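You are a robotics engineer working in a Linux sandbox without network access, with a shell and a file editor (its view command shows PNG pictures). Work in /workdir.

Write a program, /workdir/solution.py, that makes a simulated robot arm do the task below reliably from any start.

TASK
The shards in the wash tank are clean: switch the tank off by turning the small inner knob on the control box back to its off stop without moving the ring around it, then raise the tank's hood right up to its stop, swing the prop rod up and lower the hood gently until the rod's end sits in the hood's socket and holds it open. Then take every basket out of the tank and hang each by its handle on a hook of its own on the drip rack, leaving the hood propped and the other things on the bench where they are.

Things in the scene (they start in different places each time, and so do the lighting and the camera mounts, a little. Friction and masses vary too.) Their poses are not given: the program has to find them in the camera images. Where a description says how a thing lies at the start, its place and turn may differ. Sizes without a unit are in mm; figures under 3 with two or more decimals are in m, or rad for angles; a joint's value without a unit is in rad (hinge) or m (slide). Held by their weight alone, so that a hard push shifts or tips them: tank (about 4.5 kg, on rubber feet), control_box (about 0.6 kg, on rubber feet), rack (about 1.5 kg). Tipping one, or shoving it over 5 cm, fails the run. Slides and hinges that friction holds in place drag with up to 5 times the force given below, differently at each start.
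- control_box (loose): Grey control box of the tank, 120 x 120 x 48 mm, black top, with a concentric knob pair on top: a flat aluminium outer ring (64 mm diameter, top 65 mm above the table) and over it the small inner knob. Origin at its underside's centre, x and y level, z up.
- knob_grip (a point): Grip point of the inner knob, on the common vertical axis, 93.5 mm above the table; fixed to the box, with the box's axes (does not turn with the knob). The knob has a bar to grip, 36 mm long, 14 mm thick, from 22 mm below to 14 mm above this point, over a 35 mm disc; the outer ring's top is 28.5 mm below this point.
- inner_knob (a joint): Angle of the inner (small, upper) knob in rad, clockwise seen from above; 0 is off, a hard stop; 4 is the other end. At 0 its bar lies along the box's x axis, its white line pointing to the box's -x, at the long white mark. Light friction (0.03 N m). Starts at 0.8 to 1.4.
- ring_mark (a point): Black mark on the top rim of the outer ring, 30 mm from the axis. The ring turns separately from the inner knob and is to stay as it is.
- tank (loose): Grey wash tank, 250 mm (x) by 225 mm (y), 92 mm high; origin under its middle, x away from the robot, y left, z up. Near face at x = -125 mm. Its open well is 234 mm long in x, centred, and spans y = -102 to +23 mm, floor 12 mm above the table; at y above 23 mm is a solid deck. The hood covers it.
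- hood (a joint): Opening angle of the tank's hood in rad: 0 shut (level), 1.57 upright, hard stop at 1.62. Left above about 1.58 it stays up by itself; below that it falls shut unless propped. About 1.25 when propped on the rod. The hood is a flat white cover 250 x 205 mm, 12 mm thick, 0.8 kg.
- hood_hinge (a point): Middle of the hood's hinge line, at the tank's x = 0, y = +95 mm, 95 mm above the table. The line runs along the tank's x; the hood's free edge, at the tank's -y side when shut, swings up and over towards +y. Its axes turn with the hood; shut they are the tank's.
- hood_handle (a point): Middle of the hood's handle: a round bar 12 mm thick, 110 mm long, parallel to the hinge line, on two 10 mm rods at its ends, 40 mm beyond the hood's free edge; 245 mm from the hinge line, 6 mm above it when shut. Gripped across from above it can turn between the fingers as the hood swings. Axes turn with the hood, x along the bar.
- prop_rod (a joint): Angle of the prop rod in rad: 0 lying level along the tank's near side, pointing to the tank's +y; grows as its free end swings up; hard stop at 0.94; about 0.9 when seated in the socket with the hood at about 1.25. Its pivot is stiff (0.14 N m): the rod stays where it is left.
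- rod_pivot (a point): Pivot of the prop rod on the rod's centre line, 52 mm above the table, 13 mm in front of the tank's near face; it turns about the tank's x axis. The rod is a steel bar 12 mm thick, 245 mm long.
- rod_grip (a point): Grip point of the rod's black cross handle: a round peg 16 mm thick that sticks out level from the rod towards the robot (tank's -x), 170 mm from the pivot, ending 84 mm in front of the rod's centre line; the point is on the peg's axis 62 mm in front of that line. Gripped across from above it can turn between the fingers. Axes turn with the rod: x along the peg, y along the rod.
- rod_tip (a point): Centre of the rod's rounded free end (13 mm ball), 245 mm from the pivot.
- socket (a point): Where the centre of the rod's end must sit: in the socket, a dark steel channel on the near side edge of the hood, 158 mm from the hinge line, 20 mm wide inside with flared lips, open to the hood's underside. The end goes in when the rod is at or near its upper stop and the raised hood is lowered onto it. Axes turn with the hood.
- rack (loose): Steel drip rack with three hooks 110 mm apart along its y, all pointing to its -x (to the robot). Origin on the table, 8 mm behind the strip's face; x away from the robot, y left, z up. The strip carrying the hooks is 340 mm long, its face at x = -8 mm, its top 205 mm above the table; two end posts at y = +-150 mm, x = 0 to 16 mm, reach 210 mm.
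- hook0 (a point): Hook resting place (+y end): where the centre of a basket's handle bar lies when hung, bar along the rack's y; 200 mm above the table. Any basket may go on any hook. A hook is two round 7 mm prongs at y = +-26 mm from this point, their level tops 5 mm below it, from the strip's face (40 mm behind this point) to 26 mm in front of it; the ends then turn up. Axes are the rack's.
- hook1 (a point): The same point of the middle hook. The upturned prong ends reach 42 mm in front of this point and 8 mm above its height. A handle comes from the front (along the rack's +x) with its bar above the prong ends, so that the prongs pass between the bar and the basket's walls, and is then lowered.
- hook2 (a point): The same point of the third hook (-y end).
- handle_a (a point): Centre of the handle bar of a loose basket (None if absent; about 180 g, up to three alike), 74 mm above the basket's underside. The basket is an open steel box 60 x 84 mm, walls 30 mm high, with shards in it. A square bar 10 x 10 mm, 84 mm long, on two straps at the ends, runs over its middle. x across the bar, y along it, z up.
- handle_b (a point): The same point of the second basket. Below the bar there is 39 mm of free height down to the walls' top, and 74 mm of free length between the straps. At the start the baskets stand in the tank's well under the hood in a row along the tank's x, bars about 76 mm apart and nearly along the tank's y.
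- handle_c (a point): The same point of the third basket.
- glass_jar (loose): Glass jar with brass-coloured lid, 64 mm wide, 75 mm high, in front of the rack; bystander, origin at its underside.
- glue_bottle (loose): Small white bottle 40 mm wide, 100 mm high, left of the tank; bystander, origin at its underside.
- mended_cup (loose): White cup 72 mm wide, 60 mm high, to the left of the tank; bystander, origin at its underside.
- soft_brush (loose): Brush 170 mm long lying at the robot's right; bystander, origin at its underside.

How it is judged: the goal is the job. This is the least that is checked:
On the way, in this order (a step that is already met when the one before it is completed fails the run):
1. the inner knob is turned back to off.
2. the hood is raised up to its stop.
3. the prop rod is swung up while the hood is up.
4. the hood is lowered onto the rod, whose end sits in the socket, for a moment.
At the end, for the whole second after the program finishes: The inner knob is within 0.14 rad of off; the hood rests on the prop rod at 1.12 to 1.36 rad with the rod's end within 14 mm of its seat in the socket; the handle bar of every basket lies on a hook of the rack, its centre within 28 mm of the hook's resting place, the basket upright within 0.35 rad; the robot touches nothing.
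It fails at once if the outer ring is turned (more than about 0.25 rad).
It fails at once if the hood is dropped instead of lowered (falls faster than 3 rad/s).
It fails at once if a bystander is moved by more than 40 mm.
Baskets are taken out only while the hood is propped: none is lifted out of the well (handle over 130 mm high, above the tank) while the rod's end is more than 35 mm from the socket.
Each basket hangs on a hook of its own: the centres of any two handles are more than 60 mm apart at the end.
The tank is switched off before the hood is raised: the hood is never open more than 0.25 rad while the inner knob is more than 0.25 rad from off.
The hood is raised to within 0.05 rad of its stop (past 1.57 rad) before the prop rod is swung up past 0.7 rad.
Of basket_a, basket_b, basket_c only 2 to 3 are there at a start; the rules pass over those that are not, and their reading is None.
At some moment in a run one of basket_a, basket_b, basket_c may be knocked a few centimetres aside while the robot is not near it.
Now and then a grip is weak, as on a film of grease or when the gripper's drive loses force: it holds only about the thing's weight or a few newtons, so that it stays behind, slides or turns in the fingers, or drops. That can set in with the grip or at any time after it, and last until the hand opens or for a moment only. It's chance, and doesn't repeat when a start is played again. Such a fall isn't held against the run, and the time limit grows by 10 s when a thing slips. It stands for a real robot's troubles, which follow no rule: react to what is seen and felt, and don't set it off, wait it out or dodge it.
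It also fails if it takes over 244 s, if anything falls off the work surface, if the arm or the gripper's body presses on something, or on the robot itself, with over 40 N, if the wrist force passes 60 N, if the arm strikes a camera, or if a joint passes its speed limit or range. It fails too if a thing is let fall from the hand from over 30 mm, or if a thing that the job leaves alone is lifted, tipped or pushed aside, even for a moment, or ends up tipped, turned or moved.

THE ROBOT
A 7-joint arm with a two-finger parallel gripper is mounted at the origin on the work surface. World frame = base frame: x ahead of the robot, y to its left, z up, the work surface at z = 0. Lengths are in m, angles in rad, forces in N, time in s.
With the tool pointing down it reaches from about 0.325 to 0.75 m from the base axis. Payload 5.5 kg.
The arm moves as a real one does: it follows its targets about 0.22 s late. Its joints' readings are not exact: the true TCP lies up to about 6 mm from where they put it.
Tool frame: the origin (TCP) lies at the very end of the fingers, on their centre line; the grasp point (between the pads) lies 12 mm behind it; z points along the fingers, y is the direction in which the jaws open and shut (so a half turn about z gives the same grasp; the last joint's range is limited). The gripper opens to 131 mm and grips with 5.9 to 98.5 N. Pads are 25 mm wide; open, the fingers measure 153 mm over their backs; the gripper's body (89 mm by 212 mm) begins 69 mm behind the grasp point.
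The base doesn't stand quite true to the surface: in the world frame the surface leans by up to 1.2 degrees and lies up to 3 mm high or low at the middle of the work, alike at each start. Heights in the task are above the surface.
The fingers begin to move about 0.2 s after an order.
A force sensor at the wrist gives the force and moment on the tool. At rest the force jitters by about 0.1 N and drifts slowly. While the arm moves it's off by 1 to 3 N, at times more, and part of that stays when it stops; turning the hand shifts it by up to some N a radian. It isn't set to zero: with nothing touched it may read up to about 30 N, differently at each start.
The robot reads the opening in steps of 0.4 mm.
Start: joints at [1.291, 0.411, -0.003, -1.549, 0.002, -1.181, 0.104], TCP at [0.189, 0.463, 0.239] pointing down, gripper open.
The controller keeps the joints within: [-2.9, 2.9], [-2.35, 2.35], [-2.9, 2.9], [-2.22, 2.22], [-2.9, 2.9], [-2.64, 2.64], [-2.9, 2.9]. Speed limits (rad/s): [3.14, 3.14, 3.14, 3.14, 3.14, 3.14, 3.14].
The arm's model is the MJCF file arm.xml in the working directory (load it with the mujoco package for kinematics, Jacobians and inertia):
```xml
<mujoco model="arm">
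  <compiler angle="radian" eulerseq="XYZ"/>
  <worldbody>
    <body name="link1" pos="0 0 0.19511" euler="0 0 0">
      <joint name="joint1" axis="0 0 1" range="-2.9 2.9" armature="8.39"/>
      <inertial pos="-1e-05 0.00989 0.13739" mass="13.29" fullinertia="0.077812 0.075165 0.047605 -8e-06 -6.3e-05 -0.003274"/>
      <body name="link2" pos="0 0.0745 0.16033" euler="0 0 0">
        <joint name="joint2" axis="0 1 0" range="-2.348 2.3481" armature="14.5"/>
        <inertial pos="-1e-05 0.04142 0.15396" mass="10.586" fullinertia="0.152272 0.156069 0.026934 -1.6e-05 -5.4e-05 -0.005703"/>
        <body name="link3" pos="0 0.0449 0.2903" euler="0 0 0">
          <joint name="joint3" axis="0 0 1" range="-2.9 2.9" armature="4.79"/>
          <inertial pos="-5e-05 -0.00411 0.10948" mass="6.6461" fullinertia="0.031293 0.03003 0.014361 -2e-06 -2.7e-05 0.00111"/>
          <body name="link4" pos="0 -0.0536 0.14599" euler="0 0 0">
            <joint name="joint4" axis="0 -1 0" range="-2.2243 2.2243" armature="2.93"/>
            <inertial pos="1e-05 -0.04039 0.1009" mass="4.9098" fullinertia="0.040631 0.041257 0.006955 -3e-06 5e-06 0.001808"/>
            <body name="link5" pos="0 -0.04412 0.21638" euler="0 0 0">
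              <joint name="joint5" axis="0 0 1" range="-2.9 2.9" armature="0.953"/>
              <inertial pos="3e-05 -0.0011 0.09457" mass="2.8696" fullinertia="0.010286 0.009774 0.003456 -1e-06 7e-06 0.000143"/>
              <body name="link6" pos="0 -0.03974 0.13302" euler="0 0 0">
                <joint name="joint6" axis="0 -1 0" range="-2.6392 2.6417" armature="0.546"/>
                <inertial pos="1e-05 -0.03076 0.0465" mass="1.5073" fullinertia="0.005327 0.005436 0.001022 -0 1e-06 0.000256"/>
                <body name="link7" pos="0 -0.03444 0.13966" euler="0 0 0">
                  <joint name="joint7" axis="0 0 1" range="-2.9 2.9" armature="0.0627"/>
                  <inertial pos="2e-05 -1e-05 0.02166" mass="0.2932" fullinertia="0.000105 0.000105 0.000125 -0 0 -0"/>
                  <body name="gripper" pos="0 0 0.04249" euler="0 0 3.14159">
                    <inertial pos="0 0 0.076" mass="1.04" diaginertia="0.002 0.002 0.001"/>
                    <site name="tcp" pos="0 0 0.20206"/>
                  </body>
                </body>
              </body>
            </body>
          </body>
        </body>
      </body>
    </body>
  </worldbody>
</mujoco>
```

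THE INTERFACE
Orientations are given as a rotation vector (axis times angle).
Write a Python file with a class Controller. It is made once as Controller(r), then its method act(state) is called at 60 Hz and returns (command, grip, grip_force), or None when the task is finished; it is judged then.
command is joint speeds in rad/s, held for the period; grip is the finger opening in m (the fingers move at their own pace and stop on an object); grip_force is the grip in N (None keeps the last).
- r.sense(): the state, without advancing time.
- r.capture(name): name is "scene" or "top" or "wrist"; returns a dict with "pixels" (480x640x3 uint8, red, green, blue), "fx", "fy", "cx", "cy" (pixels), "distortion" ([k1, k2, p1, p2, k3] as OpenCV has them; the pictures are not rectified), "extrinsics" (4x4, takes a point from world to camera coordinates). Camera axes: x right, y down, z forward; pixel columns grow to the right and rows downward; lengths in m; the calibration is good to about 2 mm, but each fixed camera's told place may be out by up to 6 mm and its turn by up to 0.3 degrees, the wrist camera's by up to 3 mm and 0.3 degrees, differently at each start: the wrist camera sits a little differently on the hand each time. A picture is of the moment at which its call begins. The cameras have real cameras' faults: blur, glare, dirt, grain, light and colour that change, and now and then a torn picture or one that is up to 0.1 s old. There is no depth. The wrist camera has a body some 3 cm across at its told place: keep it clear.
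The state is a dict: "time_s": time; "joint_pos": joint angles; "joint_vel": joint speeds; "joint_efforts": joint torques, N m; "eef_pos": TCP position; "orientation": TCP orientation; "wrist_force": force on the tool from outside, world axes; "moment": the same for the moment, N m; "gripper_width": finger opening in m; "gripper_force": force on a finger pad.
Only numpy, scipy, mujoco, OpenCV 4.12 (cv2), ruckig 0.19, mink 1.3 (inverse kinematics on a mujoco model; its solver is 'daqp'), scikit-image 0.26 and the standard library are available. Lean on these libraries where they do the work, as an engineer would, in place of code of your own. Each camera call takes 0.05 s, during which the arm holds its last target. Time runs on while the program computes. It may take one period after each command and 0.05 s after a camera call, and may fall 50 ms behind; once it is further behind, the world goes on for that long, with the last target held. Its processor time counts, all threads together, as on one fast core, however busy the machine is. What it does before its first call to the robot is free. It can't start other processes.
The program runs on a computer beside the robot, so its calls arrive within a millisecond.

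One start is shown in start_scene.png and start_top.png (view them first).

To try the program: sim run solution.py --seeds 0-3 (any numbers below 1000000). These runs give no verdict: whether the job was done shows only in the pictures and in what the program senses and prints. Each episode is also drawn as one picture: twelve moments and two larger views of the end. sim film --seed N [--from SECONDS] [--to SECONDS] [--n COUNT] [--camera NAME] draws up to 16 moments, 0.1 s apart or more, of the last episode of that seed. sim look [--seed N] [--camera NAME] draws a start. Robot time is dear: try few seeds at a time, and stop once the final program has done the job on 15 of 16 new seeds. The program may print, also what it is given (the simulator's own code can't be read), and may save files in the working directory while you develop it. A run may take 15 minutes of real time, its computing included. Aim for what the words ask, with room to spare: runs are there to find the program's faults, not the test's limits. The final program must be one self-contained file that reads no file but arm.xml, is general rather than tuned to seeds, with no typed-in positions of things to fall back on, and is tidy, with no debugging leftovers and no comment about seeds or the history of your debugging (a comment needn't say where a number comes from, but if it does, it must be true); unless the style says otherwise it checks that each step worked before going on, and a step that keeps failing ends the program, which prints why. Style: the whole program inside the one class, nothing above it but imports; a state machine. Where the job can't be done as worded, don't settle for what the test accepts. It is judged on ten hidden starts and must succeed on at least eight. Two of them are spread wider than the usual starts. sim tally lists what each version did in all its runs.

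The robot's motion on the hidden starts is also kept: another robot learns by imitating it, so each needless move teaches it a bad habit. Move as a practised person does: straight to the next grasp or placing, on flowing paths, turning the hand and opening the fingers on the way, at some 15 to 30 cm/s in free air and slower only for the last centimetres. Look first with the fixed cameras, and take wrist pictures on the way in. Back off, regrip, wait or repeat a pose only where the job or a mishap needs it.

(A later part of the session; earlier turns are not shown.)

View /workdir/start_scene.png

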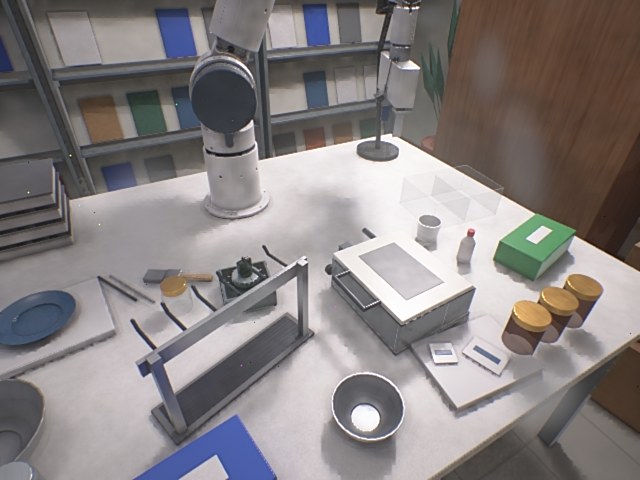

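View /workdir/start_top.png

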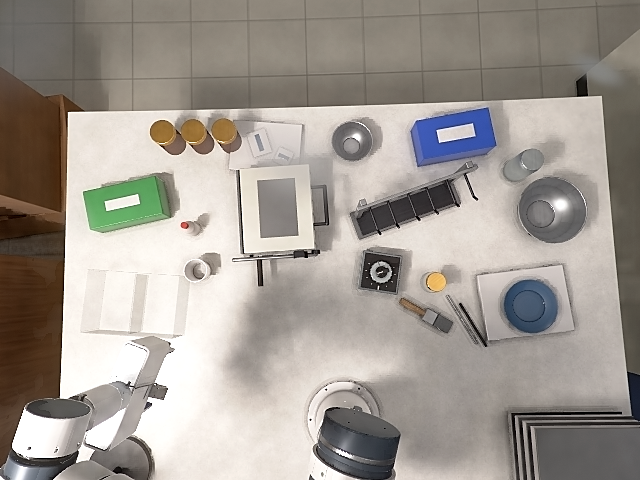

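```bash
cd /workdir/dev; python - <<'E'
import json
d=json.load(open('dims_fit.json'))
d={k:round(v*2)/2 for k,v in d.items()}
d.update(tz1=92,tz0=0,ry=110,pz=12.3,py1=50,ftip=0,fin=0,rx0=65,rx1=25,rby=170,sz=175,tipz=206,bz=46,oy1=1,oz0=1,oz=11.3,tx=124.5)
json.dump(d,open('dims.json','w'));print(d)
E
sed -i "s/(.001,-.008,.007),(.001,.002,.002)/(.0006,-.0085,.0013),(.0007,.001,.001)/; s/    f=c.look(v,A);/    c.cov[:7,:7]+=np.eye(7)*.0004**2;f=c.look(v,A);/" t2.py; python t2.py
```

View /workdir/dev/o2.png

```text
{'hx': 28.0, 'hy': 103.0, 'htop': 202.0, 'hbot': 97.5, 'hix': 24.0, 'hiy': 99.5, 'hneck': 28.5, 'hwrist': 32.5, 'ftip': 0, 'f0': 6.5, 'f1': 12.0, 'fx': 12.5, 'fin': 0, 'tx': 124.5, 'ty0': 109.5, 'ty1': 107.0, 'tz0': 0, 'tz1': 92, 'ox': 124.0, 'oy': 204.5, 'oy1': 1, 'oz0': 1, 'oz': 11.3, 'px': 85.0, 'py0': 160.0, 'py1': 50, 'pz': 12.3, 'ry': 110, 'bx': 59.0, 'bz0': 1.5, 'bz': 46, 'bp': 53.0, 'ring': 31.5, 'disc': 17.0, 'rx0': 65, 'rx1': 25, 'rby': 170, 'rz0': 1.0, 'rz': 8.5, 'ux0': 56.5, 'ux1': 13.5, 'uy': 158.0, 'sz': 175, 'tipx': 88.5, 'tipz': 206}
start top {'hood': 0.68, 'rack': 0.76, 'tank': 0.36, 'rod': 0.7, 'box': 0.7, 'hand': 0.47}
start scene {'hood': 0.76, 'rack': 0.76, 'tank': 0.63, 'box': 0.69, 'hand': 0.81}
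start scene {'hood': 0.78, 'rack': 0.76, 'tank': 0.62, 'box': 0.64, 'hand': 0.78}
start top {'hood': 0.7, 'rack': 0.74, 'tank': 0.38, 'rod': 0.67, 'box': 0.68, 'hand': 0.44}
peg wrist {'hood': 0.58, 'tank': 0.43, 'rod': 0.5, 'hand': 0.63}
peg top {'hood': 0.72, 'rack': 0.77, 'tank': 0.49, 'rod': 0.33, 'box': 0.66, 'hand': 0.14}
peg scene {'hood': 0.79, 'rack': 0.76, 'tank': 0.62, 'box': 0.7, 'hand': 0.71}
front wrist {'hood': 0.66, 'rack': 0.81, 'tank': 0.67, 'box': 0.86, 'hand': 0.68}
front top {'hood': 0.9, 'rack': 0.82, 'tank': 0.63, 'box': 0.61, 'hand': 0.32}
front scene {'hood': 0.83, 'rack': 0.76, 'tank': 0.63, 'box': 0.67, 'hand': 0.79}
handle wrist {'hood': 0.82, 'rack': 0.65, 'tank': 0.0, 'box': 0.44, 'hand': 0.58}
handle top {'rack': 0.81, 'rod': 0.33, 'box': 0.57, 'hand': 0.17}
handle scene {'hood': 0.81, 'rack': 0.75, 'tank': 0.65, 'box': 0.67, 'hand': 0.6}
box wrist {'rack': 0.7, 'box': 0.5, 'hand': 0.58}
box top {'hood': 0.68, 'rack': 0.78, 'tank': 0.43, 'rod': 0.63}
box scene {'hood': 0.82, 'rack': 0.76, 'tank': 0.65, 'box': 0.69, 'hand': 0.56}
rack1 wrist {'rack': 0.79, 'tank': 0.83, 'hand': 0.68}
rack1 top {'hood': 0.7, 'rack': 0.29, 'tank': 0.43, 'rod': 0.67, 'box': 0.63, 'hand': 0.0}
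rack1 scene {'hood': 0.84, 'rack': 0.77, 'tank': 0.65, 'box': 0.67, 'hand': 0.68}
rack2 wrist {'rack': 0.82, 'box': 0.63, 'hand': 0.63}
rack2 top {'hood': 0.76, 'rack': 0.72, 'tank': 0.45, 'rod': 0.57, 'hand': 0.44}
rack2 scene {'hood': 0.83, 'rack': 0.76, 'tank': 0.63, 'box': 0.63, 'hand': 0.42}
rack3 wrist {'rack': 0.77, 'tank': 1.0, 'box': 0.38, 'hand': 0.53}
rack3 top {'hood': 0.78, 'rack': 0.8, 'tank': 0.56, 'rod': 0.76, 'box': 0.8, 'hand': 0.57}
rack3 scene {'hood': 0.76, 'rack': 0.75, 'tank': 0.54, 'box': 0.72, 'hand': 0.57}
[ 0.0053 -0.0016  0.0031 -0.0032 -0.0012 -0.0012  0.0002 -0.0004 -0.0031 -0.0003 -0.0015 -0.0049 -0.0007  0.      0.      0.      0.     -5.      0.      0.      0.      0.0005 -0.0053  0.0012  0.0001 -0.0005  0.0031
  0.0018 -0.0006 -0.001  -0.0014  0.0027]
```

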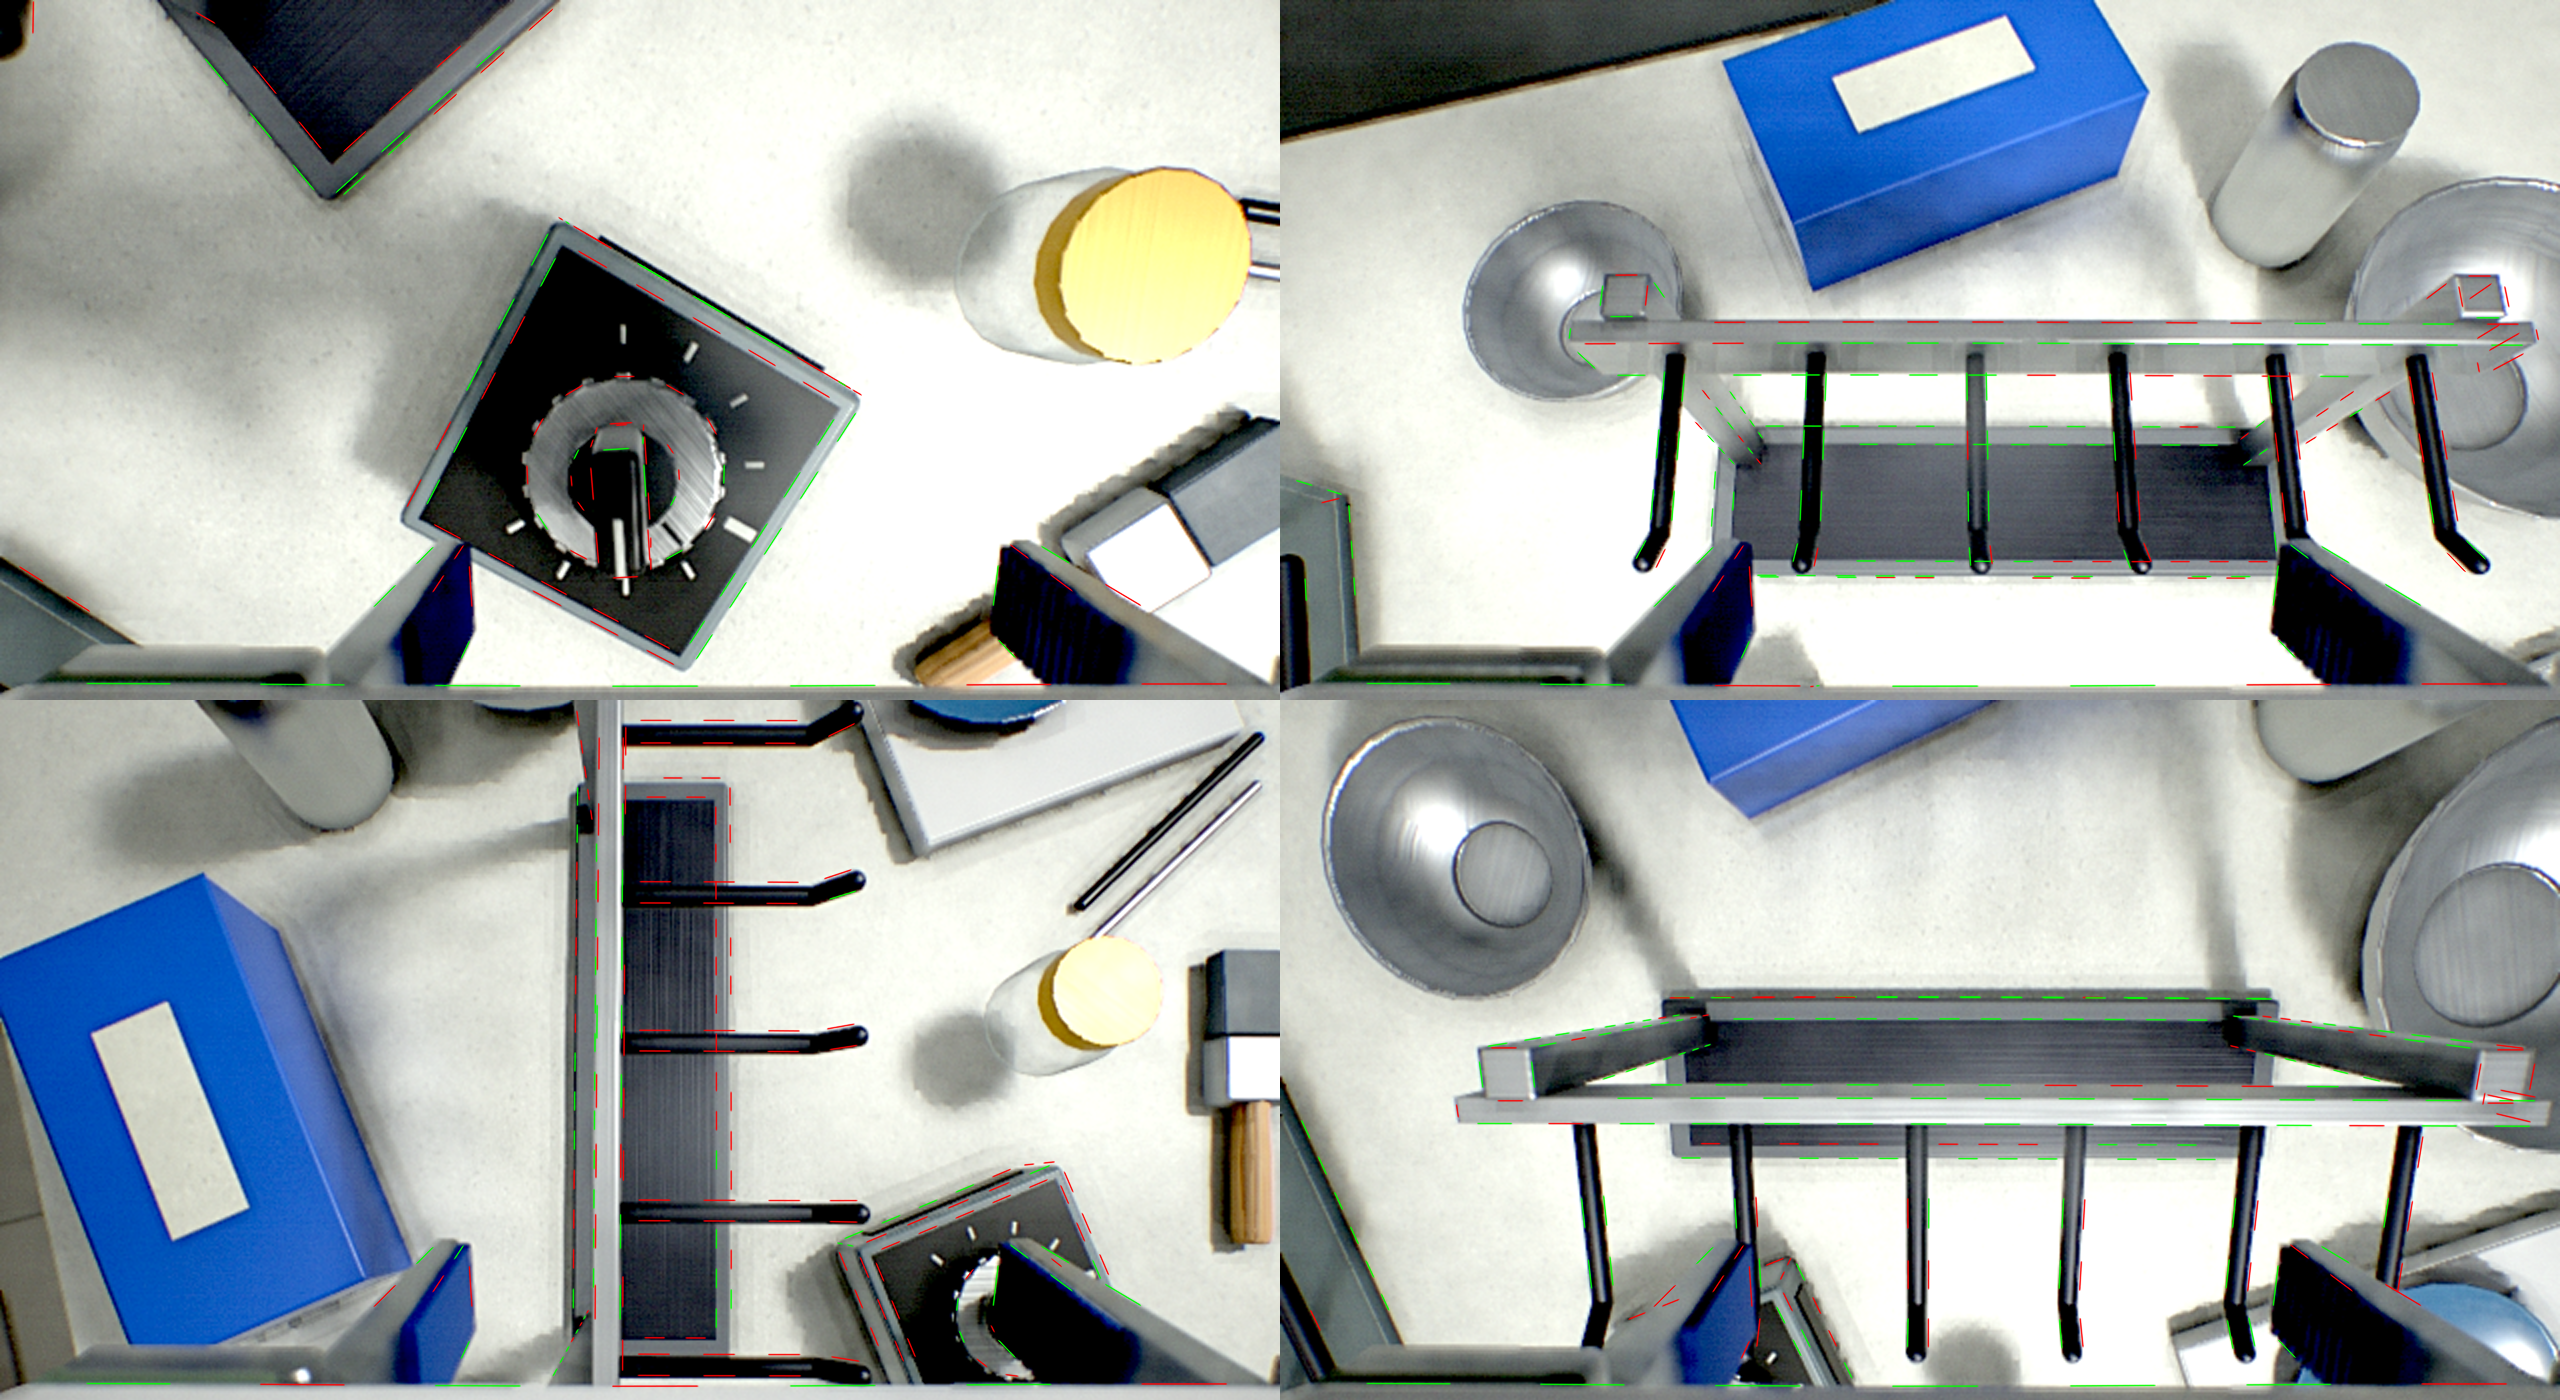

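```bash
cd /workdir/dev; python - <<'E'
from util import *
np.set_printoptions(precision=4,suppress=True,linewidth=200)
print(load(0)['end']['joint_pos'],load(0)['end']['time_s'])
log,pics=pickle.load(open('data/ex1.pkl','rb'))
for l in log[:40:6]: print(l[0]['time_s'],l[0]['joint_pos'],l[2])
s=open('p1_world.py').read()
def rep(a,b):
    global s
    assert s.count(a)==1,a
    s=s.replace(a,b)
rep('''        def body(name, parent, pos=(0, 0, 0), **joints):
            new = spec.body(parent).add_body(name=name, pos=np.divide(pos, 1000))
''','''        def body(name, parent, pos=(0, 0, 0), quat=(1, 0, 0, 0), **joints):
            new = spec.body(parent).add_body(name=name, pos=np.divide(pos, 1000), quat=quat)
''')
rep('body("held", "hand", **free)','in_hand = dict(free, pos=(0, 0, -12), quat=(0, 1, 1, 0))\n        body("held", "hand", **in_hand)')
rep('body("load", "ghost", **free)','body("load", "ghost", **in_hand)')
rep('body("bench", "world", z=0.002, rx=0.008, ry=0.008)','body("bench", "world", z=0.001, rx=0.001, ry=0.001)')
rep('''        for name in (*self.BASKETS, "held", "load"):
''','''        self.x[self.joints("bench")] = self.BENCH
        for name in (*self.BASKETS, "held"):
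''')
rep('''        qpos[self.index["ghost.z"]] = 2 * self.PARKED
''','')
rep('(-31, 31), (-103, 103), (-200, -92)','(-30, 30), (-106, 106), (-203, -94)')
rep('''        mount = np.linalg.inv(picture["extrinsics"])
        if camera == "wrist":
''','''        focal, centre = np.array([picture["fx"], picture["fy"]]), np.array([picture["cx"], picture["cy"]])
        mount = np.linalg.inv(picture["extrinsics"])
        if camera == "wrist":
            # Halved, so that a pixel covers about as much as in the fixed cameras.
            grey, focal, centre = cv2.resize(grey, (320, 240), interpolation=cv2.INTER_AREA), focal / 2, centre / 2 - 0.25
''')
rep('''        return SimpleNamespace(
            camera=camera, state=state, grey=cv2.GaussianBlur(grey / bright, (0, 0), 0.6),
            focal=np.array([picture["fx"], picture["fy"]]), centre=np.array([picture["cx"], picture["cy"]]),
            distortion=picture["distortion"])
''','''        return SimpleNamespace(camera=camera, state=state, grey=cv2.GaussianBlur(grey / bright, (0, 0), 0.6),
                               focal=focal, centre=centre, distortion=picture["distortion"])
''')
rep('''        keep = (size > 0.7) & (depth > 0.05) & np.all((pixel > 8) & (pixel < (632, 472)), axis=1)
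''','''        inside = np.all((pixel > 6) & (pixel + 6 < view.grey.shape[::-1]), axis=1)
        keep = (size > 0.7) & (depth > 0.05) & inside
''')
rep('''        # Three unknowns belong''','''        self.cov[:7, :7] += np.eye(7) * 0.0003 ** 2
        # Three unknowns belong''')
open('p1_world.py','w').write(s)
E
cat > p0_head.py <<'E'
"""Switch the wash tank off, prop its hood open and hang its baskets on the drip rack."""
from collections import Counter
from itertools import product
from types import SimpleNamespace

import cv2
import mink
import mujoco
import numpy as np
from scipy.interpolate import BSpline
from scipy.linalg import block_diag, eigh
from scipy.ndimage import maximum_filter1d, uniform_filter1d
from scipy.spatial.transform import Rotation


class Controller:
    """A state machine whose states are generators of joint speeds; each returns the next state.

    A pose is (x, y, z, yaw, roll, pitch) of the grasp point, or of the basket in the hand, in
    the frame of the thing being handled. With all angles zero the fingers point down and the
    jaws move along y; pitch turns about the jaws' axis.
    """

    PERIOD = 1 / 60
    TRIES = 4                         # failures of one state that end the program
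    BENCH = 0.0006, -0.0085, 0.0013   # height and lean of the surface, fitted to camera pictures
    PARKED = -5.0                     # height at which absent things are kept in the model
    SCAN = 14                         # pixels searched to each side of an edge
    SEEN = 0.3                        # least share of a thing's edges for a sighting
    ROOM = 0.02                       # clearance beyond which more is of no use
    BASKETS = "basket0", "basket1", "basket2"
    HOOKS = (-0.048, 0.11, 0.2), (-0.048, 0.0, 0.2), (-0.048, -0.11, 0.2)
    HOOD_STOP, HOOD_PROPPED, ROD_STOP = 1.62, 1.25, 0.94

    def __init__(self, robot):
        cv2.setNumThreads(1)
        self.robot = robot
        self.build_model()
        arm = mujoco.MjModel.from_xml_path("arm.xml")
        self.arm = mink.Configuration(arm)
        self.tcp_task = mink.FrameTask("tcp", "site", position_cost=1.0, orientation_cost=0.3)
        self.elbow_task = mink.PostureTask(arm, cost=[0, 0, 0.01, 0, 0, 0, 0])
        self.elbow_task.set_target(np.zeros(7))
        self.arm_limits = [mink.ConfigurationLimit(arm, min_distance_from_limits=0.03)]
        self.opening, self.squeeze = 0.131, 15.0
        self.failures = Counter()
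        self.machine = self.run()

    def act(self, state):
        self.state = state
        speeds = next(self.machine, None)
        return None if speeds is None else (speeds, self.opening, self.squeeze)

    def run(self):
        states = {"survey": self.survey, "switch off": self.switch_off, "raise hood": self.raise_hood,
                  "raise rod": self.raise_rod, "prop hood": self.prop_hood, "pick": self.pick,
                  "hang": self.hang, "check": self.check}
        self.step = "survey"
        while self.step in states:
            self.step = yield from states[self.step]()
        yield from self.wait(0.3)
        print("The job is done." if self.step == "done" else "Stopped: the job is not done.")

    def failed(self, reason, then):
        """Count a failure of the present state; returns the state to go on with."""
        self.failures[self.step] += 1
        print(f"{self.state['time_s']:.1f} s, {self.step}: {reason}")
        return then if self.failures[self.step] < self.TRIES else "give up"

E
cat > p2_move.py <<'E'

    def glance(self, cameras, things):
        """Update from new pictures; returns the best share of edges found for each thing."""
        found = Counter()
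        for camera in cameras:
            found |= Counter(self.look(self.shoot(camera), things))
        self.state = self.robot.sense()
        return found

    def gauge(self, name, angles):
        """Find a hinged part's angle among candidates with the fixed cameras, then refine it."""
        views = [view for view in map(self.shoot, ("top", "scene")) if view]
        scores = np.zeros(len(angles))
        for (i, angle), view in product(enumerate(angles), views):
            self.x[self.joints(name)] = angle
            seen = self.measure(view, [name])
            if seen:
                contrast = self.nearest_peak(seen.strength, np.zeros(len(seen.ids)), 1.5)[1]
                scores[i] += np.sum(contrast - 0.45)
        self.assume(name, angles[np.argmax(scores)], angles[1] - angles[0])
        for view in views:
            self.look(view, [name])
        self.state = self.robot.sense()
        return self.x[self.joints(name)[0]]

    # ------------------------------------------------------------------ planning

    def anchor(self, frame, loaded=False):
        """Express poses in a thing's frame from now on; returns the pose now commanded."""
        self.frame, self.loaded = frame, loaded
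        self.steady, self.easing = self.x.copy(), self.x.copy()
        self.give = np.zeros(3)
        return self.pose_at(self.target)

    def frames(self, joint_pos):
        """The anchor's frame in the world and the TCP in the frame that poses refer to."""
        self.pose_model(self.steady, dict(self.state, joint_pos=joint_pos))
        if self.loaded:
            return self.placement(self.frame), np.linalg.inv(self.placement("held")) @ self.placement("hand")
        return self.placement(self.frame), self.transform(np.diag([1, -1, -1]), (0, 0, -0.012))

    def pose_at(self, joint_pos):
        base, tool = self.frames(joint_pos)
        local = np.linalg.inv(base) @ self.placement("hand") @ np.linalg.inv(tool)
        return np.r_[local[:3, 3], Rotation.from_matrix(local[:3, :3]).as_euler("ZXY")]

    def tcp_at(self, poses):
        """World transforms of the TCP for some poses."""
        base, tool = self.frames(self.target)
        local = np.tile(np.eye(4), (len(poses), 1, 1))
        local[:, :3, :3], local[:, :3, 3] = Rotation.from_euler("ZXY", poses[:, 3:]).as_matrix(), poses[:, :3]
        return base @ local @ tool

    def ik_step(self, joints, tcp):
        self.arm.update(joints)
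        self.tcp_task.set_target(mink.SE3.from_matrix(tcp))
        return mink.solve_ik(self.arm, [self.tcp_task, self.elbow_task], 1.0, "daqp", 1e-5, limits=self.arm_limits)

    def reachable(self, tcp):
        """Whether the arm reaches a TCP transform with room left in its elbow and wrist."""
        bearing = np.arctan2(tcp[1, 3], tcp[0, 3])
        twist = (bearing - np.arctan2(tcp[1, 0], tcp[0, 0]) + np.pi) % (2 * np.pi) - np.pi
        joints = np.array([bearing, 0.6, 0, -1.3, 0, -1.2, np.clip(twist, -2.8, 2.8)])
        for _ in range(12):
            step = self.ik_step(joints, tcp)
            joints = joints + step / max(1, 2 * np.abs(step).max())
            if np.abs(step).max() < 0.01:
                error = np.linalg.norm(self.tcp_task.compute_error(self.arm)[:3])
                return error < 0.01 and 0.3 < -joints[3] < 2.15 and abs(joints[6]) < 2.75
        return False

    def clearance(self, poses, opening, moving=None):
        """Gap between the hand with its load and the things, at each pose.

        moving is a joint's name and its value at each pose.
        """
        tcps = self.tcp_at(poses)
        ghost = np.c_[tcps[:, :3, 3], Rotation.from_matrix(tcps[:, :3, :3]).as_euler("ZYX")]
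        qpos = self.data.qpos
        qpos[self.joints("load")] = self.x[self.joints("held")]
        qpos[[self.index["ghost/left.y"], self.index["ghost/right.y"]]] = opening / 2, -opening / 2
        ids, gaps = self.joints("ghost"), np.zeros(len(poses))
        for i, values in enumerate(ghost):
            qpos[ids] = values
            if moving:
                qpos[self.index[moving[0]]] = moving[1][i]
            mujoco.mj_kinematics(self.model, self.data)
            mujoco.mj_collision(self.model, self.data)
            gaps[i] = np.min(self.data.contact.dist, initial=self.ROOM)
        return gaps

    @staticmethod
    def cheapest(options, penalty):
        """The option with the least cost plus penalty, from (cost, option) pairs; None if none will do."""
        best, least = None, np.inf
        for cost, option in sorted(options, key=lambda pair: pair[0]):
            if cost >= least:
                break
            total = cost + penalty(option, least - cost)
            if total < least:
                best, least = option, total
        return best

    def choose_stroke(self, options, opening, moving=None):
        """Of (cost, poses) ways to grip and move a part, the best that is clear and in reach."""
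        def penalty(poses, allowed):
            way_in = poses[0] + np.outer((0.02, 0.04), self.backwards(poses[0]))
            angles = moving and (moving[0], np.r_[moving[1][0], moving[1][0], moving[1][::4]])
            gap = self.clearance(np.vstack([way_in, poses[::4]]), opening, angles).min()
            cost = 200 * max(0.012 - gap, 0)
            if cost >= allowed or gap < 0.001:
                return np.inf
            return cost if all(map(self.reachable, self.tcp_at(np.vstack([poses[[-1, 0]], way_in[1]])))) else np.inf
        return self.cheapest(options, penalty)

    @staticmethod
    def backwards(pose):
        """Unit change of pose that draws the hand back along its fingers."""
        return np.r_[Rotation.from_euler("ZXY", pose[3:]).as_matrix()[:, 2], 0, 0, 0]

    @staticmethod
    def lengths(path):
        """Distance along a path, counting a turn as the way of a point 0.17 m from its axis."""
        steps = np.diff(path, axis=0) * (1, 1, 1, 0.17, 0.25, 0.25)
        return np.r_[0, np.cumsum(np.linalg.norm(steps, axis=1) + 1e-9)]

    @staticmethod
    def curve(points, count):
        """Quadratic spline from the first point to the last that rounds the corners between."""
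        knots = np.r_[0, 0, np.linspace(0, 1, len(points) - 1), 1, 1]
        return BSpline(knots, np.array(points), 2)(np.linspace(0, 1, count))

    def route(self, leaving, arriving, opening):
        """Shortest clear curve that starts with the poses leaving and ends with the poses arriving."""
        def options():
            for early, late in product((0, 0.05, 0.12), (0, 0.05, 0.12, 0.25)):
                first, last = leaving[-1] + (0, 0, early, 0, 0, 0), arriving[0] + (0, 0, late, 0, 0, 0)
                ends = [*leaving[:-1], first], [last, *arriving[1:]]
                yield ends[0] + ends[1]
                way = last[:2] - first[:2]
                side = np.r_[way[1], -way[0], 0, 0, 0, 0] / (np.linalg.norm(way) + 0.01)
                for aside in (0.05, -0.05, 0.1, -0.1, 0.17, -0.17):
                    yield ends[0] + [(first + last) / 2 + aside * side] + ends[1]

        def penalty(points, allowed):
            path = self.curve(points, 60)
            along = self.lengths(path)
            path = path[np.unique(np.searchsorted(along, np.arange(0.02, along[-1] - 0.02, 0.015)))]
            if len(path) == 0:
                return 0
            ends = np.linalg.norm(path[:, None, :3] - (leaving[0][:3], arriving[-1][:3]), axis=2).min(1)
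            wanted = np.minimum(0.15 * ends, self.ROOM)
            wrists = self.tcp_at(path) @ (0, 0, -0.384, 1) - (0, 0, 0.355, 1)
            stretch = np.linalg.norm(wrists, axis=1)
            beyond = max(stretch.max() - 0.775, 0.375 - stretch.min(), 0)
            return 30 * (beyond + max(np.max(wanted - self.clearance(path, opening)), 0))

        priced = [(self.lengths(self.curve(points, 20))[-1], points) for points in options()]
        return self.curve(self.cheapest(priced, penalty), 200)

    # ------------------------------------------------------------------ moving

    def drive(self, pose):
        """Joint speeds that bring the arm's target to a pose."""
        step = self.ik_step(self.target + self.steady[:7], self.tcp_at(pose[None])[0])
        step /= max(1, np.abs(step).max() / (2.6 * self.PERIOD))
        self.target = self.target + step
        return step / self.PERIOD

    def felt(self):
        """Force on the tool since the last tare, in the anchor's axes."""
        return (self.state["wrist_force"] - self.tare) @ self.placement(self.frame)[:3, :3]

    def wait(self, seconds):
        end = self.state["time_s"] + seconds
        while self.state["time_s"] < end:
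            yield np.zeros(7)

    def timing(self, path, speed, creep, zone):
        """Times at the points of a path: slower in bends, and at the speed creep over its last zone."""
        along = self.lengths(path)
        steps = np.diff(along)
        heading = np.diff(path[:, :3], axis=0) / steps[:, None]
        bend = np.r_[0, np.linalg.norm(np.diff(heading, axis=0), axis=1) / steps[1:], 0]
        limit = np.minimum(speed ** 2, 0.8 / (bend + 1e-6))
        limit = np.minimum(limit, creep ** 2 + 0.7 * np.maximum(along[-1] - along - zone, 0))
        limit[[0, -1]] = 0
        ramp = 2 * 0.7 * along
        limit = np.minimum(ramp + np.minimum.accumulate(limit - ramp),
                           np.minimum.accumulate((limit + ramp)[::-1])[::-1] - ramp)
        speeds = np.sqrt(np.maximum(limit, 0))
        return np.r_[0, np.cumsum(2 * steps / (speeds[1:] + speeds[:-1] + 1e-9))], along

    def follow(self, path, speed=0.28, creep=0.06, zone=0.02, watch=(), event=None, pliant=None):
        """Move along a path, bending it to new sightings of the things watched.

        event(distance left) is asked at each step; the first true answer stops the move and is
        returned. pliant(pose) gives a direction in which the hand yields to force.
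        """
        times, along = self.timing(path, speed, creep, zone)
        clock, before, next_look, turn = 0, self.state["time_s"] - self.PERIOD, 0.2, 0
        while clock < times[-1]:
            elapsed = min(self.state["time_s"] - before, 0.075)
            clock, before = clock + elapsed, self.state["time_s"]
            left = along[-1] - np.interp(clock, times, along)
            answer = event and event(left)
            if answer:
                yield from self.halt()
                return answer
            if watch:
                self.easing += (self.x - self.easing) * min(10 * elapsed, 1)
                self.steady += (self.easing - self.steady) * min(10 * elapsed, 1)
            # A picture holds the target still, so the target first runs ahead by half of that time.
            looking = watch and clock > next_look and left < 0.3 and times[-1] - clock > 0.15
            pose = np.array([np.interp(clock + 0.025 * bool(looking), times, column) for column in path.T])
            if pliant:
                axis = pliant(pose)
                force = self.felt() @ axis
                self.give += 0.0006 * elapsed * (force - np.clip(force, -2.5, 2.5)) * axis
            yield self.drive(pose + np.r_[self.give, 0, 0, 0])
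            if looking:
                self.sightings = self.glance([self.eyes[turn % len(self.eyes)]], watch)
                next_look, turn = clock + 0.3, turn + 1
        return None

    def halt(self):
        """Take the target back to where the arm is, which it leads."""
        goal = self.state["joint_pos"]
        while np.abs(goal - self.target).max() > 1e-6:
            step = goal - self.target
            step /= max(1, np.abs(step).max() / (2.0 * self.PERIOD))
            self.target = self.target + step
            yield step / self.PERIOD

    def reach(self, goal, depth, opening, watch, rise=0.05, event=None):
        """Go to a grasp, the last stretch along the fingers, which open on the way. True if it got there."""
        here = self.pose_at(self.target)
        out, back = self.backwards(here), self.backwards(goal)
        path = self.route([here, here + 0.4 * rise * out, here + rise * out],
                          [goal + (depth + 0.03) * back, goal + 0.5 * depth * back, goal], opening)
        self.tare = self.state["wrist_force"]
        length = self.lengths(path)[-1]

        def trouble(left):
            if length - left > rise or left < 0.1:
                self.opening = opening
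            return np.linalg.norm(self.felt()) > 12 or (event and event(left))

        return not (yield from self.follow(path, zone=0.6 * depth, watch=watch, event=trouble))

    def grip(self, width, force, watch):
        """Close the fingers. True if they stop on something of about that width."""
        self.opening, self.squeeze = 0.0, force
        start = self.state["time_s"]
        yield from self.wait(0.15)
        self.glance(["scene"], watch)
        self.tare = self.state["wrist_force"]
        while self.state["time_s"] - start < 1.0:
            if self.state["gripper_width"] < width + 0.002 and self.state["gripper_force"] > 0.6 * force:
                break
            yield np.zeros(7)
        return abs(self.state["gripper_width"] - width) < 0.004

    def release(self, opening):
        self.opening = opening
        start = self.state["time_s"]
        while self.state["gripper_width"] < opening - 0.012 and self.state["time_s"] - start < 1.0:
            yield np.zeros(7)

    def back_off(self, distance=0.04):
        here = self.pose_at(self.target) - np.r_[self.give, 0, 0, 0]
        yield from self.follow(np.linspace(here, here + distance * self.backwards(here), 20), zone=0)
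        yield from self.wait(0.2)
E
cat > p3_task.py <<'E'

    # ------------------------------------------------------------------ states

    def survey(self):
        """Find the tank, the control box and the rack with the fixed cameras."""
        parts = {"tank": ["tank", "hood", "rod"], "box": ["box", "knob"], "rack": ["rack"]}
        wrist, scene, top = map(self.shoot, ("wrist", "scene", "top"))
        self.eyes = ["scene", "wrist"] if wrist else ["scene"]
        self.target = self.state["joint_pos"]
        if not (top and scene):
            yield from self.wait(0.3)
            return self.failed("a fixed camera shows nothing", "survey")
        yaws = np.radians(np.arange(-48, 49, 3))
        for name, things in parts.items():
            scores, xs, ys = self.search(top, things, "bench", ((0.3, 0.8), (-0.55, 0.55)), 0, yaws, 0.004)
            turn, i, j = np.unravel_index(scores.argmax(), scores.shape)
            self.assume(name, (xs[i], ys[j], yaws[turn]), (0.005, 0.005, 0.03))
        self.assume("knob", -1.1, 0.2)
        things = ["hood", "rack", "tank", "rod", "box", "hand"]
        for view in (top, scene, wrist):
            self.look(view, things)
        found = self.glance(["top", "scene"], things)
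        if min(found["hood"], found["rack"], found["box"]) < 0.45:
            return self.failed("the tank, the control box or the rack is not found", "survey")
        self.gauge("knob", np.arange(-1.5, -0.65, 0.1))
        self.target = self.state["joint_pos"]
        return "switch off"

    def switch_off(self):
        """Turn the inner knob back to its stop."""
        self.anchor("box")
        angles = np.linspace(self.x[self.index["knob.rz"]], 0.05, 41)
        options = [(abs(pitch) + 20 * high, np.array([(0, 0, 0.0935 + high, angle, 0, pitch) for angle in angles]))
                   for pitch, high in product(np.arange(-0.6, 0.31, 0.1), (0, 0.005, 0.01))]
        stroke = self.choose_stroke(options, 0.042, ("knob.rz", angles))
        if stroke is None:
            return self.failed("there is no room to turn the knob", "give up")
        if not (yield from self.reach(stroke[0], 0.04, 0.042, ["box", "knob", "hand", "rack"], rise=0.01)):
            yield from self.back_off()
            return self.failed("touched something on the way to the knob", "switch off")
        held = yield from self.grip(0.014, 20, ["box", "hand", "rack"])
        if held:
            moment = self.state["moment"][2]
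            yield from self.follow(stroke, speed=0.2, creep=0.025, zone=0.014,
                                   event=lambda left: left < 0.02 and moment - self.state["moment"][2] > 0.25)
            yield from self.wait(0.15)
            held = abs(self.state["gripper_width"] - 0.014) < 0.002
        yaw = self.pose_at(self.state["joint_pos"])[3]
        print("knob", yaw, self.state["gripper_width"])
        self.assume("knob", yaw, 0.02)
        yield from self.release(0.036)
        if not held or yaw < -0.06:
            yield from self.back_off()
            self.gauge("knob", np.arange(-1.5, 0.05, 0.1))
            return self.failed("the knob slipped", "switch off")
        return "raise hood"

    def handle_arc(self, angles, along, roll, pitch):
        """Poses that carry the hood's handle through some angles."""
        bar = Rotation.from_euler("x", -angles[:, None]).apply((along, -0.245, 0.006)) + (0, 0.095, 0.095)
        poses = np.c_[bar, 0 * angles, roll + 0 * angles, pitch + 0 * angles]
        poses[:, :3] += Rotation.from_euler("ZXY", poses[:, 3:]).apply((0, 0, -0.004))
        return poses

    def swing(self, stroke, pivot, width, resist, zone):
        """Carry a gripped bar along its arc until it meets a stop. True if the grip lasted."""
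        ahead = stroke[-1, :3] - stroke[-2, :3]
        ahead /= np.linalg.norm(ahead)
        self.drag = 0

        def radial(pose):
            spoke = (pose[:3] - pivot) * (0, 1, 1)
            return spoke / np.linalg.norm(spoke)

        def event(left):
            against = -self.felt() @ ahead
            if left > zone:
                self.drag += 0.15 * (against - self.drag)
            if self.state["gripper_width"] < width - 0.004:
                return "lost"
            return against > (self.drag + resist if left < zone else 18) and "stop"

        return (yield from self.follow(stroke, speed=0.2, creep=0.012, zone=zone, event=event, pliant=radial))

    def raise_hood(self):
        """Lift the hood by its handle right up to its stop."""
        self.anchor("tank")
        angles = np.linspace(-self.x[self.index["hood.rx"]], self.HOOD_STOP + 0.02, 41)
        blend = np.clip((angles - angles[0]) / 1.2, 0, 1)
        options = [(5 * abs(along) + abs(roll) + abs(low - high) + 0.3 * abs(high + 0.1),
                    self.handle_arc(angles, along, roll * (1 - blend), low + (high - low) * blend))
                   for along, roll, low, high in product((0, -0.015, 0.015, -0.03, 0.03), (0, -0.2, -0.35, -0.5),
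                                                         (0.3, 0.15, 0, -0.1, -0.25, -0.45), (-0.1, -0.25, -0.45))]
        stroke = self.choose_stroke(options, 0.036, ("hood.rx", -angles))
        if stroke is None:
            return self.failed("there is no room to grip the hood's handle", "give up")
        print(stroke[[0,-1]])
        if not (yield from self.reach(stroke[0], 0.03, 0.036, ["hood", "tank", "hand", "rack"])):
            yield from self.back_off()
            return self.failed("touched something on the way to the handle", "raise hood")
        end = "lost"
        if (yield from self.grip(0.012, 15, ["hood", "tank", "hand"])):
            end = yield from self.swing(stroke, (0, 0.095, 0.095), 0.012, 3, 0.009)
        yield from self.release(0.036)
        angle = -self.gauge("hood", -np.arange(1.56, 1.65, 0.03))
        print("hood", end, angle)
        if end == "lost" or angle < 1.59:
            return self.failed("the hood is not at its stop", "give up")
        return "raise rod"

    def raise_rod(self):
        """Swing the prop rod up to its stop."""
        self.anchor("tank")
        angles = np.linspace(self.x[self.index["rod.rx"]], self.ROD_STOP + 0.03, 41)
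        pivot = self.model.body("rod").pos
        peg = Rotation.from_euler("x", angles[:, None]).apply((-0.064, 0.17, 0)) + pivot
        options = []
        for roll, pitch in product((0, 0.15, 0.3, 0.45), (0.1, 0, -0.1, -0.2, -0.3)):
            poses = np.c_[peg, np.tile((0, roll, pitch), (len(peg), 1))]
            options.append((abs(roll) + abs(pitch), poses - 0.004 * self.backwards(poses[0])))
        stroke = self.choose_stroke(options, 0.046, ("rod.rx", angles))
        if stroke is None:
            return self.failed("there is no room to grip the rod", "give up")
        print(stroke[[0,-1]])
        if not (yield from self.reach(stroke[0], 0.03, 0.046, ["rod", "hood", "tank", "hand"], rise=0.04)):
            yield from self.back_off()
            return self.failed("touched something on the way to the rod", "raise rod")
        end = "lost"
        if (yield from self.grip(0.016, 20, ["rod", "tank", "hand"])):
            end = yield from self.swing(stroke, pivot, 0.016, 4, 0.009)
        yield from self.release(0.042)
        angle = self.gauge("rod", np.arange(0.86, 0.99, 0.04))
        print("rod", end, angle)
        if end == "lost" or angle < 0.9:
            return self.failed("the rod is not at its stop", "give up")
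        return "prop hood"

    def prop_hood(self):
        """Lower the hood until the rod's end sits in its socket."""
        self.anchor("tank")
        angles = np.linspace(-self.x[self.index["hood.rx"]], self.HOOD_PROPPED - 0.04, 41)
        options = [(abs(pitch + 0.1), self.handle_arc(angles, 0, 0, pitch)) for pitch in (-0.1, -0.25, -0.45)]
        stroke = self.choose_stroke(options, 0.04, ("hood.rx", -angles))
        if stroke is None:
            return self.failed("the hood's handle is out of reach", "give up")
        if not (yield from self.reach(stroke[0], 0.025, 0.04, ["hood", "tank", "hand"], rise=0.04)):
            yield from self.back_off()
            return self.failed("touched something on the way to the handle", "prop hood")
        end = "lost"
        if (yield from self.grip(0.012, 15, ["hood", "tank", "hand"])):
            end = yield from self.swing(stroke, (0, 0.095, 0.095), 0.012, 5, 0.03)
        yield from self.release(0.04)
        angle = -self.gauge("hood", -np.arange(1.18, 1.36, 0.03))
        rod = self.gauge("rod", np.arange(0.82, 0.99, 0.04))
        print("prop", end, angle, rod)
        return "pick"

    def pick(self):
        self.anchor("tank")
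        for goal in ((0, -0.06, 0.22, -np.pi / 2, 0, 0), (-0.06, -0.06, 0.18, -np.pi / 2, 0, 0.4), (-0.15, -0.3, 0.26, -np.pi / 2, 0, 0)):
            yield from self.reach(np.array(goal), 0.02, 0.04, ["hood", "tank", "hand"], rise=0.04)
            yield from self.wait(0.3)
            self.glance(["top", "scene", "wrist"], ["hood", "tank", "hand"])
        return "done"

    hang = check = None
E
sed -i 's/name.split("\/")\[0\].replace("knob", "box")/name.split("\/")[0]/' p1_world.py
cat > build.py <<'E'
import json,re
d=json.load(open('/workdir/dev/dims.json'))
s=''.join(open('/workdir/dev/'+f).read() for f in('p0_head.py','p1_world.py','p2_move.py','p3_task.py'))
s=re.sub(r'\bD\.(\w+)',lambda m:'%g'%d[m[1]],s)
open('/workdir/solution.py','w').write(s)
E
cat > rec.py <<'E'
import sys; sys.path.insert(0,'/workdir')
import solution, pickle, time, numpy as np
np.set_printoptions(precision=4,suppress=True,linewidth=200)
class Rec:
    def __init__(s,r,f): s.r=r; s.f=f
    def sense(s): s.st=s.r.sense(); return s.st
    def capture(s,n):
        c=s.r.capture(n); o=s.owner
        pickle.dump(('pic',n,s.st,c,o.x.copy(),o.cov.astype(np.float32),o.step),s.f); s.f.flush(); return c
class Controller(solution.Controller):
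    def __init__(s,r):
        name='/workdir/dev/runs/r%d.pkl'%(time.time()*1e6); print(name)
        s.f=open(name,'wb'); w=Rec(r,s.f); w.owner=s; s.last=None; super().__init__(w)
    def act(s,st):
        out=super().act(st)
        if s.step!=s.last: print('[%.1f %s]'%(st['time_s'],s.step),end=' '); s.last=s.step
        pickle.dump(('act',st,out,s.target.copy(),s.step,getattr(s,'give',np.zeros(3)).copy()),s.f)
        if out is None: pickle.dump(('end',s.x,s.cov),s.f); s.f.close()
        return out
E
cat > go.sh <<'E'
#!/bin/bash
cd /workdir; python dev/build.py; mkdir -p dev/runs
sim run dev/rec.py --seeds $1 > dev/log.txt 2>&1
python - <<'P'
import re,os
t=open('/workdir/dev/log.txt').read()
for m in re.finditer(r'seed (\d+):(?:(?!seed \d+:).)*?(/workdir/dev/runs/r\d+.pkl)',t,re.S):
    os.rename(m[2],'/workdir/dev/runs/%s.pkl'%m[1])
print(re.sub(r' */workdir/dev/runs/r\d+.pkl\n','',t))
P
E
chmod +x go.sh; python build.py
cat > t3.py <<'E'
# dry run of the planner with a kinematic stand-in robot
import os; os.environ['OPENBLAS_NUM_THREADS']='1'
os.chdir('/workdir'); import sys; sys.path.insert(0,'/workdir')
from util import *
import solution,time
np.set_printoptions(precision=3,suppress=True,linewidth=220)
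class R:
    def __init__(s,d): s.d=d; s.st=dict(d['state'])
    def sense(s): return s.st
    def capture(s,n): return s.d[n][2]
class C(solution.Controller):
    def follow(s,path,**k):
        t,a=s.timing(path,k.get('speed',.28),k.get('creep',.06),k.get('zone',.02))
        err=0
        for p in path:
            for i in range(3): s.drive(p)
            err=max(err,np.linalg.norm(s.pose_at(s.target)[:3]-p[:3]))
        s.state=s.robot.st=dict(s.state,joint_pos=s.target)
        if 'watch' in k: print('  %s: len %.2f T %.1f gap %.3f err %.4f plan %.2f'%(s.step,a[-1],t[-1],s.clearance(path[::4],s.op).min(),err,s.tp),path[-1],'zmax %.2f'%path[:,2].max()); s.tp=0
        elif err>.001: print('ERR',err)
        return 'stop' if 'pliant' in k else None
        yield
    def route(s,a,b,o):
        t=time.time(); s.op=o; r=super().route(a,b,o); s.tp+=time.time()-t; return r
    def choose_stroke(s,*a):
        t=time.time(); r=super().choose_stroke(*a); s.tp=time.time()-t; return r
    def wait(s,t): return; yield
    def release(s,t): return; yield
    def grip(s,w,*a):
        s.state=s.robot.st=dict(s.state,gripper_width=w); return True; yield
    def gauge(s,n,a):
        if s.step=='survey': return super().gauge(n,a)
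        v={'raise hood':-1.62,'raise rod':.94,'prop hood':-1.25 if n=='hood' else .9}[s.step]; s.x[s.joints(n)]=v; return v
    def glance(s,*a):
        return super().glance(*a) if s.step=='survey' else None
solution.print=lambda *a: print(*a) if isinstance(a[0],str) and ' s, ' in a[0] else None
for sd in eval(sys.argv[1]):
    r=R(load(sd)); c=C(r); c.tp=0; print(sd); c.act(r.st)
E
python t3.py "[11,7,18,8,19,12]"
```

```text
[ 1.2907  0.4181 -0.0022 -1.5492  0.0027 -1.1811  0.1039] 0.45
0.0 [ 1.2907  0.4181 -0.0021 -1.5493  0.0028 -1.1811  0.1039] [ 1.2904  0.4117 -0.0001 -1.559   0.0001 -1.1708  0.1066]
0.8583 [ 1.2906  0.418  -0.0022 -1.5492  0.0027 -1.1811  0.1039] [ 1.2897  0.4115 -0.     -1.5595  0.     -1.1706  0.1073]
0.9583 [ 1.2905  0.4165 -0.0021 -1.5497  0.0027 -1.1768  0.104 ] [ 1.2858  0.4103 -0.     -1.5622  0.     -1.1691  0.1112]
1.0583 [ 1.2907  0.4112 -0.0021 -1.5539  0.0018 -1.1732  0.1067] [ 1.2763  0.4074 -0.     -1.5686  0.     -1.1656  0.1207]
1.1583 [ 1.2873  0.4065 -0.002  -1.5596  0.0006 -1.1701  0.1117] [ 1.2596  0.4026 -0.     -1.5794  0.     -1.1596  0.1369]
1.2583 [ 1.2777  0.4022 -0.002  -1.5672 -0.0001 -1.166   0.1213] [ 1.235   0.3962 -0.0001 -1.5942  0.     -1.1512  0.1602]
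1.3583 [ 1.2612  0.397  -0.002  -1.5779 -0.0005 -1.16    0.1367] [ 1.2021  0.389  -0.0001 -1.6117  0.     -1.1409  0.19  ]
11
  switch off: len 0.83 T 4.0 gap 0.019 err 0.0000 plan 0.01 [ 0.     0.     0.093 -0.987  0.    -0.   ] zmax 0.26
  raise hood: len 0.29 T 2.0 gap 0.011 err 0.0000 plan 0.19 [ 0.    -0.15   0.097  0.     0.    -0.1  ] zmax 0.15
  raise rod: len 0.52 T 2.8 gap 0.012 err 0.0000 plan 0.04 [-0.202  0.061  0.048  0.     0.3    0.   ] zmax 0.37
  prop hood: len 0.40 T 2.3 gap 0.009 err 0.0000 plan 0.01 [ 0.     0.113  0.335  0.     0.    -0.1  ] zmax 0.38
  pick: len 0.41 T 2.3 gap 0.005 err 0.0000 plan 0.01 [ 0.    -0.06   0.22  -1.571  0.     0.   ] zmax 0.39
  pick: len 0.19 T 1.5 gap 0.015 err 0.0000 plan 0.01 [-0.06  -0.06   0.18  -1.571  0.     0.4  ] zmax 0.25
  pick: len 0.34 T 2.1 gap 0.020 err 0.0000 plan 0.01 [-0.15  -0.3    0.26  -1.571  0.     0.   ] zmax 0.30
7
  switch off: len 0.79 T 3.8 gap 0.017 err 0.0000 plan 0.01 [ 0.     0.     0.093 -0.81   0.    -0.1  ] zmax 0.26
  raise hood: len 0.35 T 2.2 gap 0.011 err 0.0000 plan 0.18 [ 0.    -0.15   0.097  0.     0.    -0.1  ] zmax 0.15
  raise rod: len 0.52 T 2.8 gap 0.012 err 0.0000 plan 0.03 [-0.202  0.061  0.048  0.     0.3    0.   ] zmax 0.37
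  prop hood: len 0.40 T 2.3 gap 0.009 err 0.0000 plan 0.01 [ 0.     0.113  0.335  0.     0.    -0.1  ] zmax 0.38
  pick: len 0.41 T 2.3 gap 0.005 err 0.0000 plan 0.01 [ 0.    -0.06   0.22  -1.571  0.     0.   ] zmax 0.39
  pick: len 0.19 T 1.5 gap 0.015 err 0.0000 plan 0.00 [-0.06  -0.06   0.18  -1.571  0.     0.4  ] zmax 0.25
  pick: len 0.34 T 2.1 gap 0.020 err 0.0000 plan 0.01 [-0.15  -0.3    0.26  -1.571  0.     0.   ] zmax 0.30
18
0.0 s, switch off: there is no room to turn the knob
8
  switch off: len 0.93 T 4.3 gap 0.019 err 0.0000 plan 0.01 [ 0.     0.     0.093 -1.393  0.    -0.   ] zmax 0.26
  raise hood: len 0.46 T 2.6 gap 0.004 err 0.0000 plan 0.23 [ 0.    -0.152  0.098  0.    -0.5   -0.1  ] zmax 0.19
  raise rod: len 0.52 T 2.8 gap 0.012 err 0.0000 plan 0.03 [-0.202  0.061  0.048  0.     0.3    0.   ] zmax 0.37
  prop hood: len 0.40 T 2.3 gap 0.009 err 0.0000 plan 0.01 [ 0.     0.113  0.335  0.     0.    -0.1  ] zmax 0.38
  pick: len 0.41 T 2.3 gap 0.005 err 0.0000 plan 0.01 [ 0.    -0.06   0.22  -1.571  0.     0.   ] zmax 0.39
  pick: len 0.19 T 1.5 gap 0.015 err 0.0000 plan 0.00 [-0.06  -0.06   0.18  -1.571  0.     0.4  ] zmax 0.25
  pick: len 0.34 T 2.1 gap 0.020 err 0.0000 plan 0.00 [-0.15  -0.3    0.26  -1.571  0.     0.   ] zmax 0.30
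19
  switch off: len 0.71 T 3.5 gap 0.019 err 0.0000 plan 0.01 [ 0.     0.     0.093 -1.024  0.    -0.   ] zmax 0.26
  raise hood: len 0.32 T 2.1 gap 0.011 err 0.0000 plan 0.18 [ 0.    -0.15   0.097  0.     0.    -0.1  ] zmax 0.15
  raise rod: len 0.52 T 2.8 gap 0.012 err 0.0000 plan 0.04 [-0.202  0.061  0.048  0.     0.3    0.   ] zmax 0.37
  prop hood: len 0.40 T 2.3 gap 0.009 err 0.0000 plan 0.01 [ 0.     0.113  0.335  0.     0.    -0.1  ] zmax 0.38
  pick: len 0.41 T 2.3 gap 0.005 err 0.0000 plan 0.01 [ 0.    -0.06   0.22  -1.571  0.     0.   ] zmax 0.39
  pick: len 0.19 T 1.5 gap 0.015 err 0.0000 plan 0.00 [-0.06  -0.06   0.18  -1.571  0.     0.4  ] zmax 0.25
  pick: len 0.34 T 2.1 gap 0.020 err 0.0000 plan 0.00 [-0.15  -0.3    0.26  -1.571  0.     0.   ] zmax 0.30
12
0.0 s, switch off: there is no room to turn the knob
```

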